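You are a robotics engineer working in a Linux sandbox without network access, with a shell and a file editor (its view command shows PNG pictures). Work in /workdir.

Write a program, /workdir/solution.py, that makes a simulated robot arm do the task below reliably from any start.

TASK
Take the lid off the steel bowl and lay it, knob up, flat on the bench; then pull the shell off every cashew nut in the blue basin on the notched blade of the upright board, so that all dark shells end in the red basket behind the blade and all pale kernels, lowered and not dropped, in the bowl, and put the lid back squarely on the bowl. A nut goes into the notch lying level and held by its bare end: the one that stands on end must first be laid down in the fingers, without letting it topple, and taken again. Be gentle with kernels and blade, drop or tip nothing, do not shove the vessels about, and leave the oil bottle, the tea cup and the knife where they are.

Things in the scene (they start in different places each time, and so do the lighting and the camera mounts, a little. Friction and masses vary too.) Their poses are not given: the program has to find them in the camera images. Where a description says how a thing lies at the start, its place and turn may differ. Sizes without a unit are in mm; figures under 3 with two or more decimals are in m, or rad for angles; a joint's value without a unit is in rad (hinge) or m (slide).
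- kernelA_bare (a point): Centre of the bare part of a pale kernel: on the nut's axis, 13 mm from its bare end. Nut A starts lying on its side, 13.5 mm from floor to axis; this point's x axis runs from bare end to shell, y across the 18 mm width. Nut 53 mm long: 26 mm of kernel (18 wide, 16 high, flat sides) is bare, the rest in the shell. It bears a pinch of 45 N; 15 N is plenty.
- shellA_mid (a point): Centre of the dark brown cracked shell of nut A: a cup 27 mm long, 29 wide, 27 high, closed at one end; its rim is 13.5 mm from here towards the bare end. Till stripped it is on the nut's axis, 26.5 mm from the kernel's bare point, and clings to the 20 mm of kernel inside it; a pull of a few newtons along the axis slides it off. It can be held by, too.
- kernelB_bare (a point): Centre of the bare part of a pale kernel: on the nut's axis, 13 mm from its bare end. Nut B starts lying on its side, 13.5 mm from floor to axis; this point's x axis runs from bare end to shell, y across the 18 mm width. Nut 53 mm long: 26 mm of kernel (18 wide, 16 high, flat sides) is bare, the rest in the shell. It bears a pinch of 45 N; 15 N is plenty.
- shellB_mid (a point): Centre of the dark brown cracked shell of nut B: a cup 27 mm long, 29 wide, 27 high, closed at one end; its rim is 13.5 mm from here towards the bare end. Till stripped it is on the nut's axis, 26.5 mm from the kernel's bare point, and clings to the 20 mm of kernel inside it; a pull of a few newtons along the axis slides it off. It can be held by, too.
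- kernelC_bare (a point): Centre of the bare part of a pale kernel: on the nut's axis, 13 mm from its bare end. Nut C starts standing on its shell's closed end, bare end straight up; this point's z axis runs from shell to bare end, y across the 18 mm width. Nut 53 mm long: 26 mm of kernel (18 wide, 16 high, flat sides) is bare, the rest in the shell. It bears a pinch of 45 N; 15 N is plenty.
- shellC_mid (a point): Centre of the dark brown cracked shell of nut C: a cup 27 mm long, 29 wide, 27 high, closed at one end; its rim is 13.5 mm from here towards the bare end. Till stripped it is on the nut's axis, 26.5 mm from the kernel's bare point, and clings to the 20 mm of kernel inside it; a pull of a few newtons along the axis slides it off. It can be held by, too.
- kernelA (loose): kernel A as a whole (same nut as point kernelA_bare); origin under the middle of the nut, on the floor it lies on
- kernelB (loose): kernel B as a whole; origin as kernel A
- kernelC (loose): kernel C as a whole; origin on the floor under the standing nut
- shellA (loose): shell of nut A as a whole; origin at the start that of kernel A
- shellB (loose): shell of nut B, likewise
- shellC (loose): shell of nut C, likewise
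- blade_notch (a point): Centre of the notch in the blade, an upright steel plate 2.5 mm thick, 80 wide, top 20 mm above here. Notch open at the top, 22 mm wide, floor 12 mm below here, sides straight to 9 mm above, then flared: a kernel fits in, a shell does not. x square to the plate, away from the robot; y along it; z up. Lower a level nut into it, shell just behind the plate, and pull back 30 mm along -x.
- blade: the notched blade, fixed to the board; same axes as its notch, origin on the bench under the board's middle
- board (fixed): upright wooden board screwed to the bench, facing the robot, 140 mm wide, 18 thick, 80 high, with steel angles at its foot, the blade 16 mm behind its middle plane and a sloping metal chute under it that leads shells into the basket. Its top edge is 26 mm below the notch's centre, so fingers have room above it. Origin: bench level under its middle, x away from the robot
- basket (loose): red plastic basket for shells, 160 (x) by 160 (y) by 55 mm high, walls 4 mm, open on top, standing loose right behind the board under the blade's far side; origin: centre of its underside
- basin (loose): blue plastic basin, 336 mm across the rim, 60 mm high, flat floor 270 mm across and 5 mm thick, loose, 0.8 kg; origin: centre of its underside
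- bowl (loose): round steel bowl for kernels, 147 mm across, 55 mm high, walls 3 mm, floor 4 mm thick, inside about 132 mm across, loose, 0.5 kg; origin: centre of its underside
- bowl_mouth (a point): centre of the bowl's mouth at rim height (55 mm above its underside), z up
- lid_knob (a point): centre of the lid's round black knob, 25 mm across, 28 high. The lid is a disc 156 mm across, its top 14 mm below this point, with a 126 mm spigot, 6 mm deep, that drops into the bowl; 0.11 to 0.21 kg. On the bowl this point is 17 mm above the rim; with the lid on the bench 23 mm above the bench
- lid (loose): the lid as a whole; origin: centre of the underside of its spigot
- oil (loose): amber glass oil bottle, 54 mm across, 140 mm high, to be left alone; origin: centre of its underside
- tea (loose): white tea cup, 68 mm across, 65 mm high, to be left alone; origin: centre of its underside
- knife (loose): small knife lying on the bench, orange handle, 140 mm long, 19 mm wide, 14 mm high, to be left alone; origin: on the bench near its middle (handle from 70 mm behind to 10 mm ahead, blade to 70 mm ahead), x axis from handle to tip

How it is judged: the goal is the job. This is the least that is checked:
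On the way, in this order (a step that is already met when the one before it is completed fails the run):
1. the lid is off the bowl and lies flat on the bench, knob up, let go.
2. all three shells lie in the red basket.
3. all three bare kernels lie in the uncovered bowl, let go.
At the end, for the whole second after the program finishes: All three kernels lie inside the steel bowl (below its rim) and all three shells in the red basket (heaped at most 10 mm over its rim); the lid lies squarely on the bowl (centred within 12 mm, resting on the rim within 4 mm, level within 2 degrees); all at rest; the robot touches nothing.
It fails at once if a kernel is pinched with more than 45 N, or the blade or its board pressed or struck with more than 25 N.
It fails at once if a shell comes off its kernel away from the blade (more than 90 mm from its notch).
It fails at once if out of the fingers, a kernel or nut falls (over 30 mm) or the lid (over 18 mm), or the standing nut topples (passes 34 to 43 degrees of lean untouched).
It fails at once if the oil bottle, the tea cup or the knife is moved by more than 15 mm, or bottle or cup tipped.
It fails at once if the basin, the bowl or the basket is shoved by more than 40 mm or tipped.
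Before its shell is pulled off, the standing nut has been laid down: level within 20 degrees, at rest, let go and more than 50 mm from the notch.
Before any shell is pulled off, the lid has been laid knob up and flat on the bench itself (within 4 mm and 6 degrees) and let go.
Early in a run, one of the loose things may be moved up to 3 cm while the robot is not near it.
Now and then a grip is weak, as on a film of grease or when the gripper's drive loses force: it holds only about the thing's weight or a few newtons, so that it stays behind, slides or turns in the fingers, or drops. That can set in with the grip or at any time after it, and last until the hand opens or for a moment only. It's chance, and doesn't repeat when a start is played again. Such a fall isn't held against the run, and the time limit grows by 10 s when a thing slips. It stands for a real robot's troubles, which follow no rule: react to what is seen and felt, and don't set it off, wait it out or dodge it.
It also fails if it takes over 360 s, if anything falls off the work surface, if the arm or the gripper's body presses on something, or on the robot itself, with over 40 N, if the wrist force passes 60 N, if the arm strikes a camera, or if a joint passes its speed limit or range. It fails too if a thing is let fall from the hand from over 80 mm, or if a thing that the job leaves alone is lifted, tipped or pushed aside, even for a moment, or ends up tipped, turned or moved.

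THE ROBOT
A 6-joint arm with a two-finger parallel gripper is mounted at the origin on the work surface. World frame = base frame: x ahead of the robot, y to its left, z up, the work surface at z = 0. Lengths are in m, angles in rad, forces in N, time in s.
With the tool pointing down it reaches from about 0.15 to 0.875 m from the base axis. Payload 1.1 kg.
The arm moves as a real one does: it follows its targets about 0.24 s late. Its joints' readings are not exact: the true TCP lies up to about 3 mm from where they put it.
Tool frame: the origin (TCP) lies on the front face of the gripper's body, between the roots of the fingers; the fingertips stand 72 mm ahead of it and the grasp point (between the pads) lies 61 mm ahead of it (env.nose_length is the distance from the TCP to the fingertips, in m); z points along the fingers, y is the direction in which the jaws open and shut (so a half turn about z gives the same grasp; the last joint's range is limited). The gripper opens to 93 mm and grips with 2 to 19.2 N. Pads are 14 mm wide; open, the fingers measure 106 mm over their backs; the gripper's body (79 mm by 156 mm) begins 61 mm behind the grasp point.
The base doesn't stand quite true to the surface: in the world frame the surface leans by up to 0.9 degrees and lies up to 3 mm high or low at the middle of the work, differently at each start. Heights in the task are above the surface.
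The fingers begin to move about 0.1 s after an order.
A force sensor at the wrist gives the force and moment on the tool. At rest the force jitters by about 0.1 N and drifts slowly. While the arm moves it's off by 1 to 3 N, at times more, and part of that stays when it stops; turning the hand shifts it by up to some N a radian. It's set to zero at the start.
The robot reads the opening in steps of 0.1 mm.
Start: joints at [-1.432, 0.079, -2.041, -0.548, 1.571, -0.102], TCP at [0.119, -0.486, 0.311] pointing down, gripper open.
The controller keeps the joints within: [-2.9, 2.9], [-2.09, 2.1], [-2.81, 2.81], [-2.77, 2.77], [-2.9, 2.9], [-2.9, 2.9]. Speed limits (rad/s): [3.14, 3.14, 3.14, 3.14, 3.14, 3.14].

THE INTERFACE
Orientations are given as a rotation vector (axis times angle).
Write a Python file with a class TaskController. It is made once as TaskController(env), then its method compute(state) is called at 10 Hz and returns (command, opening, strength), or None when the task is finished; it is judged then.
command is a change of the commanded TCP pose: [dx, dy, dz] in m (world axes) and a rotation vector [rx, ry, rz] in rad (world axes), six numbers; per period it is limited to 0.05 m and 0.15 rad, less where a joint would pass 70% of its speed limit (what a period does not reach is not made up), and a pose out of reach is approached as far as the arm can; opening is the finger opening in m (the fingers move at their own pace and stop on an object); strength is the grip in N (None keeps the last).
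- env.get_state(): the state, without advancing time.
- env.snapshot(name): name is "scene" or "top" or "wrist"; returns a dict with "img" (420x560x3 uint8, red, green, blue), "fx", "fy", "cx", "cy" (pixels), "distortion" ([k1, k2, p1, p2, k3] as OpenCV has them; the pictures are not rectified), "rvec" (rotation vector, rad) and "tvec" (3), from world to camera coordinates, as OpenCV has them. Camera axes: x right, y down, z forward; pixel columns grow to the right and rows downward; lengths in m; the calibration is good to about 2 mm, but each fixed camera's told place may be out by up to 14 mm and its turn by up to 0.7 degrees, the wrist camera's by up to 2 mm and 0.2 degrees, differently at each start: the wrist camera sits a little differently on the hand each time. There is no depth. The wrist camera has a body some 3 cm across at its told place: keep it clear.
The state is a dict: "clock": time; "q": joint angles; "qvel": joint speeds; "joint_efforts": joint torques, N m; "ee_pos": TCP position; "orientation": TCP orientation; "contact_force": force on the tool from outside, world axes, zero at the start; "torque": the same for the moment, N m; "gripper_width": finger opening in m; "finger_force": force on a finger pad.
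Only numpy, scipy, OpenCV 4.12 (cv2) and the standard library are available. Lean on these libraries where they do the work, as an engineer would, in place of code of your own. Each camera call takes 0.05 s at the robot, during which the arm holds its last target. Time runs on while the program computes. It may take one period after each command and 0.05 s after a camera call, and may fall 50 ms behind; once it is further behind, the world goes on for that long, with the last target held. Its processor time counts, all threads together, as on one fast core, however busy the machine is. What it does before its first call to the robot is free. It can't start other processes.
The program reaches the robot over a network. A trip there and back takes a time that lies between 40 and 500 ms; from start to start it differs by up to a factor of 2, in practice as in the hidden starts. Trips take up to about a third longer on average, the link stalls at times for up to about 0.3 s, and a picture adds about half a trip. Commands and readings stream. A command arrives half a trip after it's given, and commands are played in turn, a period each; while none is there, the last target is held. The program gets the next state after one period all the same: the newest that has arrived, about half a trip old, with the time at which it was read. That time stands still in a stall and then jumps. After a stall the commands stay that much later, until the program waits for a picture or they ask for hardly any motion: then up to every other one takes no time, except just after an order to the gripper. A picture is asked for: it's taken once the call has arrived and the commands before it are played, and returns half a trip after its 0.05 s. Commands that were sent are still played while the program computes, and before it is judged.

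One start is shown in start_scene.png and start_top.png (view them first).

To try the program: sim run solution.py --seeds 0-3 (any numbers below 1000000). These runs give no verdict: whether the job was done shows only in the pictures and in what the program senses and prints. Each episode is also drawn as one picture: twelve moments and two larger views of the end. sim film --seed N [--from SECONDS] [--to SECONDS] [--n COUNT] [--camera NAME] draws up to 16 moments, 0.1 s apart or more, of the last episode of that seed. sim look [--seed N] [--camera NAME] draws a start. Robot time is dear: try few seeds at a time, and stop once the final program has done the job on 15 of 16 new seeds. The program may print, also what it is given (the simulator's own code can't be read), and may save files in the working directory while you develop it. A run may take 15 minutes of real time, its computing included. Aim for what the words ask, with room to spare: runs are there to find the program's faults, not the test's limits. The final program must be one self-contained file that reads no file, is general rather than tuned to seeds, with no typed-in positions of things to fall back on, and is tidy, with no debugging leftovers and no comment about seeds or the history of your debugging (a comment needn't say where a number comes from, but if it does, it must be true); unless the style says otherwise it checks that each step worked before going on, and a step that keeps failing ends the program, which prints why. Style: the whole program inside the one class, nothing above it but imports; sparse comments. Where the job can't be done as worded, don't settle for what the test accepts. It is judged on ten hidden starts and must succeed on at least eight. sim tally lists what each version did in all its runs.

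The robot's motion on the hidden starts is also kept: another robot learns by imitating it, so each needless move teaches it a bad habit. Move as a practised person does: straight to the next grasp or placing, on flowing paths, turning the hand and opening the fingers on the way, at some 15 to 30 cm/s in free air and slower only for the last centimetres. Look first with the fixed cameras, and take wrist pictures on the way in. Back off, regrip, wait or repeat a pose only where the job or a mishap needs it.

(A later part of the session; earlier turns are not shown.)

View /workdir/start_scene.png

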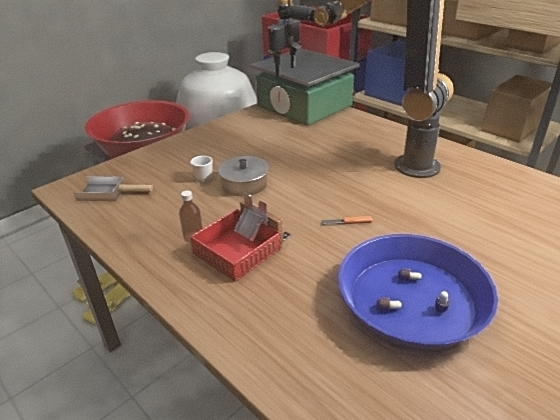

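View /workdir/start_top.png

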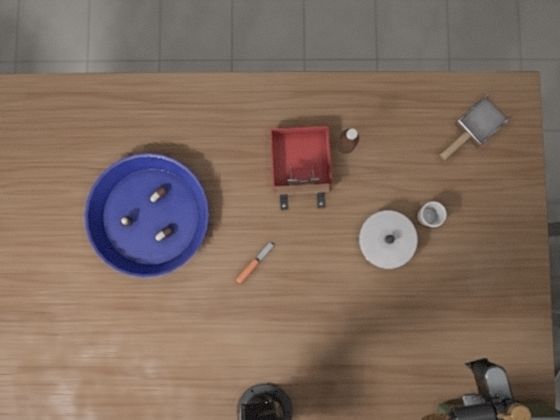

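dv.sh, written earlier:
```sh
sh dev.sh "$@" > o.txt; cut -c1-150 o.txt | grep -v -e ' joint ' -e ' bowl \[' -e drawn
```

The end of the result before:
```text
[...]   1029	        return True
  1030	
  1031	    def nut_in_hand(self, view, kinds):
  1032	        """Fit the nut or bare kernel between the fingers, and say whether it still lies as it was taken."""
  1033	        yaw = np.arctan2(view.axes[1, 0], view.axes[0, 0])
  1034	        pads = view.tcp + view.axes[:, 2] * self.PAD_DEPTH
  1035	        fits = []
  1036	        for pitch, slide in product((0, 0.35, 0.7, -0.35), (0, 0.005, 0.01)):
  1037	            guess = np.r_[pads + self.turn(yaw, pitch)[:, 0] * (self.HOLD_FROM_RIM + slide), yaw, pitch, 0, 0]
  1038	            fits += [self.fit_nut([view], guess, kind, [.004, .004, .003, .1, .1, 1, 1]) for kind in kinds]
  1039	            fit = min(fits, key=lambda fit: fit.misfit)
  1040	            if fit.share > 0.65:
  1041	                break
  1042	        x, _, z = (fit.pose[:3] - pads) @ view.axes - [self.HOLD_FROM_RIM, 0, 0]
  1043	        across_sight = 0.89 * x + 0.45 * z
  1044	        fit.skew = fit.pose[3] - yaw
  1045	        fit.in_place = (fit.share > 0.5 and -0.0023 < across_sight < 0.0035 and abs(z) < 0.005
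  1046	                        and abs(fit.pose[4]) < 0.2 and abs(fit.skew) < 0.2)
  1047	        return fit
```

```bash
cd /workdir && sed -n 264,294p solution.py; echo ......; sed -n 776,830p solution.py; cat rv.py ed.py dv.sh tail.py; sim tally | tail -40
```

```text
        else:
            yield from self.move(self.way(self.above(hold, 0.075)), self.way(hold, 0.04), limit=6)
        yield from self.grip(0.014, self.opening - 0.007)
        self.held.plain, self.held.doubtful = plain, nut.kind == "bare"

    def lay_down(self, nut):
        take, lay = self.plan_lay_down(nut.pose)
        yield from self.travel(self.above(self.back_off(take, 0.04), 0.015), self.NUT_OPENING)
        if not self.track(nut, self.look("wrist")) or nut.kind != "standing" or len(nut.views) < 2:
            nut.views = []
            raise self.Mishap("the standing nut is not where it was")
        take[:3] = nut.pose[:3] + self.STANDING_HOLD_FROM_RIM * self.UP
        take[3] += self.wrap(4 * (self.spin_of(nut.pose) - take[3])) / 4
        nut.views = []
        yield from self.move(self.way(self.back_off(take, 0.022)), self.way(take, self.SLOW))
        yield from self.grip(0.014, 0.026)
        yield from self.land(lay, 0.0, self.way(self.above(take, 0.022), 0.12, 0.012),
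                             self.way(self.above(lay, 0.035), blend=0.025))
        nut.pose = np.r_[lay[:3] + self.STANDING_HOLD_FROM_RIM * self.heading(lay[3]), lay[3], 0, 0, 0]
        nut.kind, nut.home = "lying", nut.pose[:2]
        yield from self.release(self.NUT_OPENING)
        yield from self.approach(nut, 0.04)

    @staticmethod
    def spin_of(standing):
        """The yaw of a hand that closes across the kernel's width, which is the plane it curves in."""
        return standing[3] + np.arctan2(standing[6], -standing[5])

    def plan_lay_down(self, standing):
        """Hand poses for taking the standing nut and for laying it down, with room all round and least turning."""
        options = []
......
        saturation = 1 - img.min(2) / value
        distance = np.hypot(*np.mgrid[-30:31, -30:31]) * step

        def mean(layer, inner, outer):
            ring = ((distance >= inner) & (distance < outer)).astype(np.float32)
            return cv2.filter2D(layer, -1, ring / ring.sum())

        score = (mean(saturation, radius + .002, radius + .01) - mean(saturation, radius - .012, radius - .003)
                 - mean(saturation, .03, .066) + knob * (1 - mean(value, 0, .012) / mean(value, .03, .066)))
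        score[np.abs(places - around).max(2) > half] = -1
        best = np.unravel_index(score.argmax(), score.shape)
        return places[best], score[best]

    def spot_lid(self, view, around, half):
        place, score = self.spot_disc(view, around, half, self.LID_RADIUS, 0.4)
        if score < 0.1:
            raise self.Mishap("the lid is not to be seen")
        return place

    def locate_lid(self, view, half, anywhere):
        """The lid's pose; if it may lie anywhere, also try it on the bench, on the bowl and leaning between."""
        rough = self.spot_lid(view, self.lid, half)
        guesses = [(np.r_[rough, 0, 0], 0.003)]
        if anywhere:
            outward = (rough - self.bowl)[:2] / (np.linalg.norm((rough - self.bowl)[:2]) + 1e-6)
            guesses = [(np.r_[self.at_height(view, self.project(view, rough), self.bowl[2] + z), lean * outward], slack)
                       for z, lean, slack in ((.009, 0, .003), (.06, 0, .003), (.06, 0, .05), (.035, .35, .1), (.05, .5, .1))]
        fits = [self.fit_disc(view, guess, self.LID_RADIUS, [.01, .01, .01, slack, slack], self.COLOUR)
                for guess, slack in guesses]
        best = fits[np.argmin([fit.misfit + 0.5 * slack for fit, (_, slack) in zip(fits, guesses)])]
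        if best.share < 0.6:
            raise self.Mishap("the lid's rim is not to be made out")
        self.lid = best.pose[:3]
        return best.pose

    def locate_bowl(self, view):
        """Follow the bowl if it has been moved since its lid was found."""
        rough, _ = self.spot_disc(view, self.bowl + self.BOWL_HEIGHT * self.UP, 0.04, self.BOWL_RADIUS, 0)
        rim = self.fit_disc(view, np.r_[rough, 0, 0], self.BOWL_RADIUS, [.01, .01, .0005, .002, .002], self.WARMER)
        if rim.share > 0.7 and np.linalg.norm(rim.pose[:2] - self.bowl[:2]) > 0.003:
            self.bowl = np.r_[rim.pose[:2], self.bowl[2]]

    def free_spot(self, top, lid):
        """A patch of bare bench for the lid, near the bowl and on the robot's side of it."""
        step = 0.004
        img, places = self.plan_view(top, lid * [1, 1, 0], 0.38, step)
        shares = (img + 5) / (img + 5).sum(2, keepdims=True)
        odd = np.linalg.norm(shares - np.median(shares, axis=(0, 1)), axis=2)
        disc = (np.hypot(*np.mgrid[-30:31, -30:31]) * step < 0.118).astype(np.float32)
        clutter = cv2.filter2D(((odd - 0.04) / 0.05).clip(0, 1).astype(np.float32), -1, disc) * step ** 2
        away, reach = np.linalg.norm(places[..., :2] - lid[:2], axis=2), np.linalg.norm(places, axis=2)
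        cost = 400 * clutter + away + 0.2 * np.abs(places[..., 1] - lid[1])
        cost[(away < 0.2) | (away > 0.26) | (reach < 0.3) | (reach > np.hypot(*lid[:2]))] = np.inf
        return places[np.unravel_index(cost.argmin(), cost.shape)]

import pickle,glob,cv2,sys,numpy as np
from scipy.spatial.transform import Rotation as R
np.set_printoptions(precision=4,suppress=True,linewidth=170)
def load(k=-1):
    return pickle.load(open(k if isinstance(k,str) else sorted(glob.glob('d/r_*.pkl'))[k],'rb'))
def mos(ims,n=3):
    ims=list(ims)
    while len(ims)%n: ims.append(ims[0]*0)
    return np.vstack([np.hstack(ims[i:i+n]) for i in range(0,len(ims),n)])
def sheet(r,a=0,b=999,f=.7,n=5):
    o=[]
    for i,(s,st,p) in enumerate(r['pics']):
        if a<=st['clock']<=b:
            im=cv2.resize(s['img'][...,::-1],None,fx=f,fy=f,interpolation=cv2.INTER_AREA); cv2.putText(im,'%d %.1f'%(i,st['clock']),(5,18),0,.6,(0,255,0),2); o.append(im)
    cv2.imwrite('d/a.png',mos(o,n))
def trace(r,a,b):
    for st,p,op in r['log']:
        if a<=st['clock']<=b:
            m=st['ee_pos']+R.from_rotvec(st['orientation']).apply([0,0,.0654])
            print('%.2f'%st['clock'],(p[:3]*1e3).round(1),(m*1e3).round(1),st['contact_force'].round(1),'%.1f %.1f %.0f'%(st['gripper_width']*1e3,st['finger_force'],op*1e3))
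def events(r,th=4):
    F=np.array([l[0]['contact_force'] for l in r['log']]); t=np.array([l[0]['clock'] for l in r['log']]); last=-9
    for i in range(12,len(F)):
        d=F[i]-np.median(F[i-12:i],0)
        if np.abs(d).max()>th and t[i]-last>1.5:
            j=i+np.abs(F[i:i+12]-np.median(F[i-12:i],0)).max(1).argmax(); print('  force %.1f'%t[i],(F[j]-np.median(F[i-12:i],0)).round(1),r['log'][i][1].round(3)); last=t[i]
def edit(*pairs):
    s=open('/workdir/solution.py').read()
    for a,b in pairs:
        if isinstance(a,tuple):
            i=s.index(a[0]); j=s.index(a[1],i) if a[1] else len(s); s=s[:i]+b+s[j:]
        else:
            assert s.count(a)==1,(s.count(a),a); s=s.replace(a,b)
    open('/workdir/solution.py','w').write(s)
sh dev.sh "$@" > o.txt; cut -c1-150 o.txt | grep -v -e ' joint ' -e ' bowl \[' -e drawn

np.set_printoptions(precision=4,suppress=True,linewidth=170)
import pickle as _pk, time as _tm, traceback as _tb
_Base=TaskController
class TaskController(_Base):
    def __init__(s,env):
        super().__init__(env); s._pics=[]; s._log=[]; s._txt=[]
    def make_view(s,shot):
        s._pics.append((shot,s.env.get_state(),getattr(s,'pose',None))); return super().make_view(shot)
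    def say(s,t):
        s._txt.append((s.state['clock'],t)); super().say(t)
    def compute(s,st):
        if getattr(s,'_mask',0)>0:
            s._mask-=1
            if s.held is not None: st=dict(st,finger_force=15.)
        try: r=super().compute(st)
        except Exception: _tb.print_exc(); print(_tb.format_exc()); r=None
        if r is not None and s.held is not None:
            if s.held is not getattr(s,'_h',None): s._h=s.held; s._n=getattr(s,'_n',0)+1; s._k=0
            s._k+=1
            for n,cond in INJECT:
                if n==s._n and not getattr(s,'_done',0)==n and cond(s): s._done=n; s._open=4; s.say('INJECT %s'%s.pose)
        if r is not None and getattr(s,'_open',0)>0: s._open-=1; r=(r[0],s.state['gripper_width']*0+0.034,r[2]); s._mask=9
        s._log.append((st,s.pose.copy(),s.opening))
        if r is None:
            f='d/r_%d.pkl'%(_tm.time()*1000); print(f)
            _pk.dump(dict(pics=s._pics,log=s._log,txt=s._txt,at={k:v for k,v in vars(s).items() if isinstance(v,(np.ndarray,float))}),open(f,'wb'))
        return r
far=lambda d:(lambda s:np.linalg.norm(s.pose[:2]-s.held.pose[:2])>d)
pull=lambda d:(lambda s:s.nuts and s.nuts[0].kind=='unsure' and np.linalg.norm(s.pose[:2]-s.notch[:2])>d)
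versions 1-2: 11 runs
version 3, dev.py: 1 runs, on seeds 0; peak wrist force 6 N, highest fall 32 mm, largest shift of a thing to be left alone 0 mm
version 4, dev.py: 6 runs, on seeds 1-6; peak wrist force 25 N, highest fall 37 mm, largest shift of a thing to be left alone 0 mm
version 5, dev.py: 4 runs, on seeds 7-10; peak wrist force 22 N, highest fall 37 mm, largest shift of a thing to be left alone 0 mm
version 6, dev.py: 1 runs, on seeds 11; peak wrist force 37 N, highest fall 36 mm, largest shift of a thing to be left alone 0 mm
version 7, dev.py: 1 runs, on seeds 12; peak wrist force 8 N, highest fall 110 mm, largest shift of a thing to be left alone 0 mm
version 8, dev.py: 1 runs, on seeds 11; peak wrist force 5 N, highest fall 9 mm, largest shift of a thing to be left alone 0 mm
version 9, dev.py: 1 runs, on seeds 12; peak wrist force 12 N, highest fall 95 mm, largest shift of a thing to be left alone 0 mm
version 10, dev.py: 1 runs, on seeds 11; peak wrist force 7 N, highest fall 38 mm, largest shift of a thing to be left alone 0 mm
version 11, dev.py: 1 runs, on seeds 13; peak wrist force 6 N, highest fall 45 mm, largest shift of a thing to be left alone 0 mm
version 12, dev.py: 1 runs, on seeds 11; peak wrist force 40 N, highest fall 25 mm, largest shift of a thing to be left alone 1 mm
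version 13, dev.py: 1 runs, on seeds 14; peak wrist force 19 N, highest fall 35 mm, largest shift of a thing to be left alone 0 mm
version 14, dev.py: 1 runs, on seeds 11; peak wrist force 4 N, highest fall 29 mm, largest shift of a thing to be left alone 0 mm
The program as it stands hasn't run.
```

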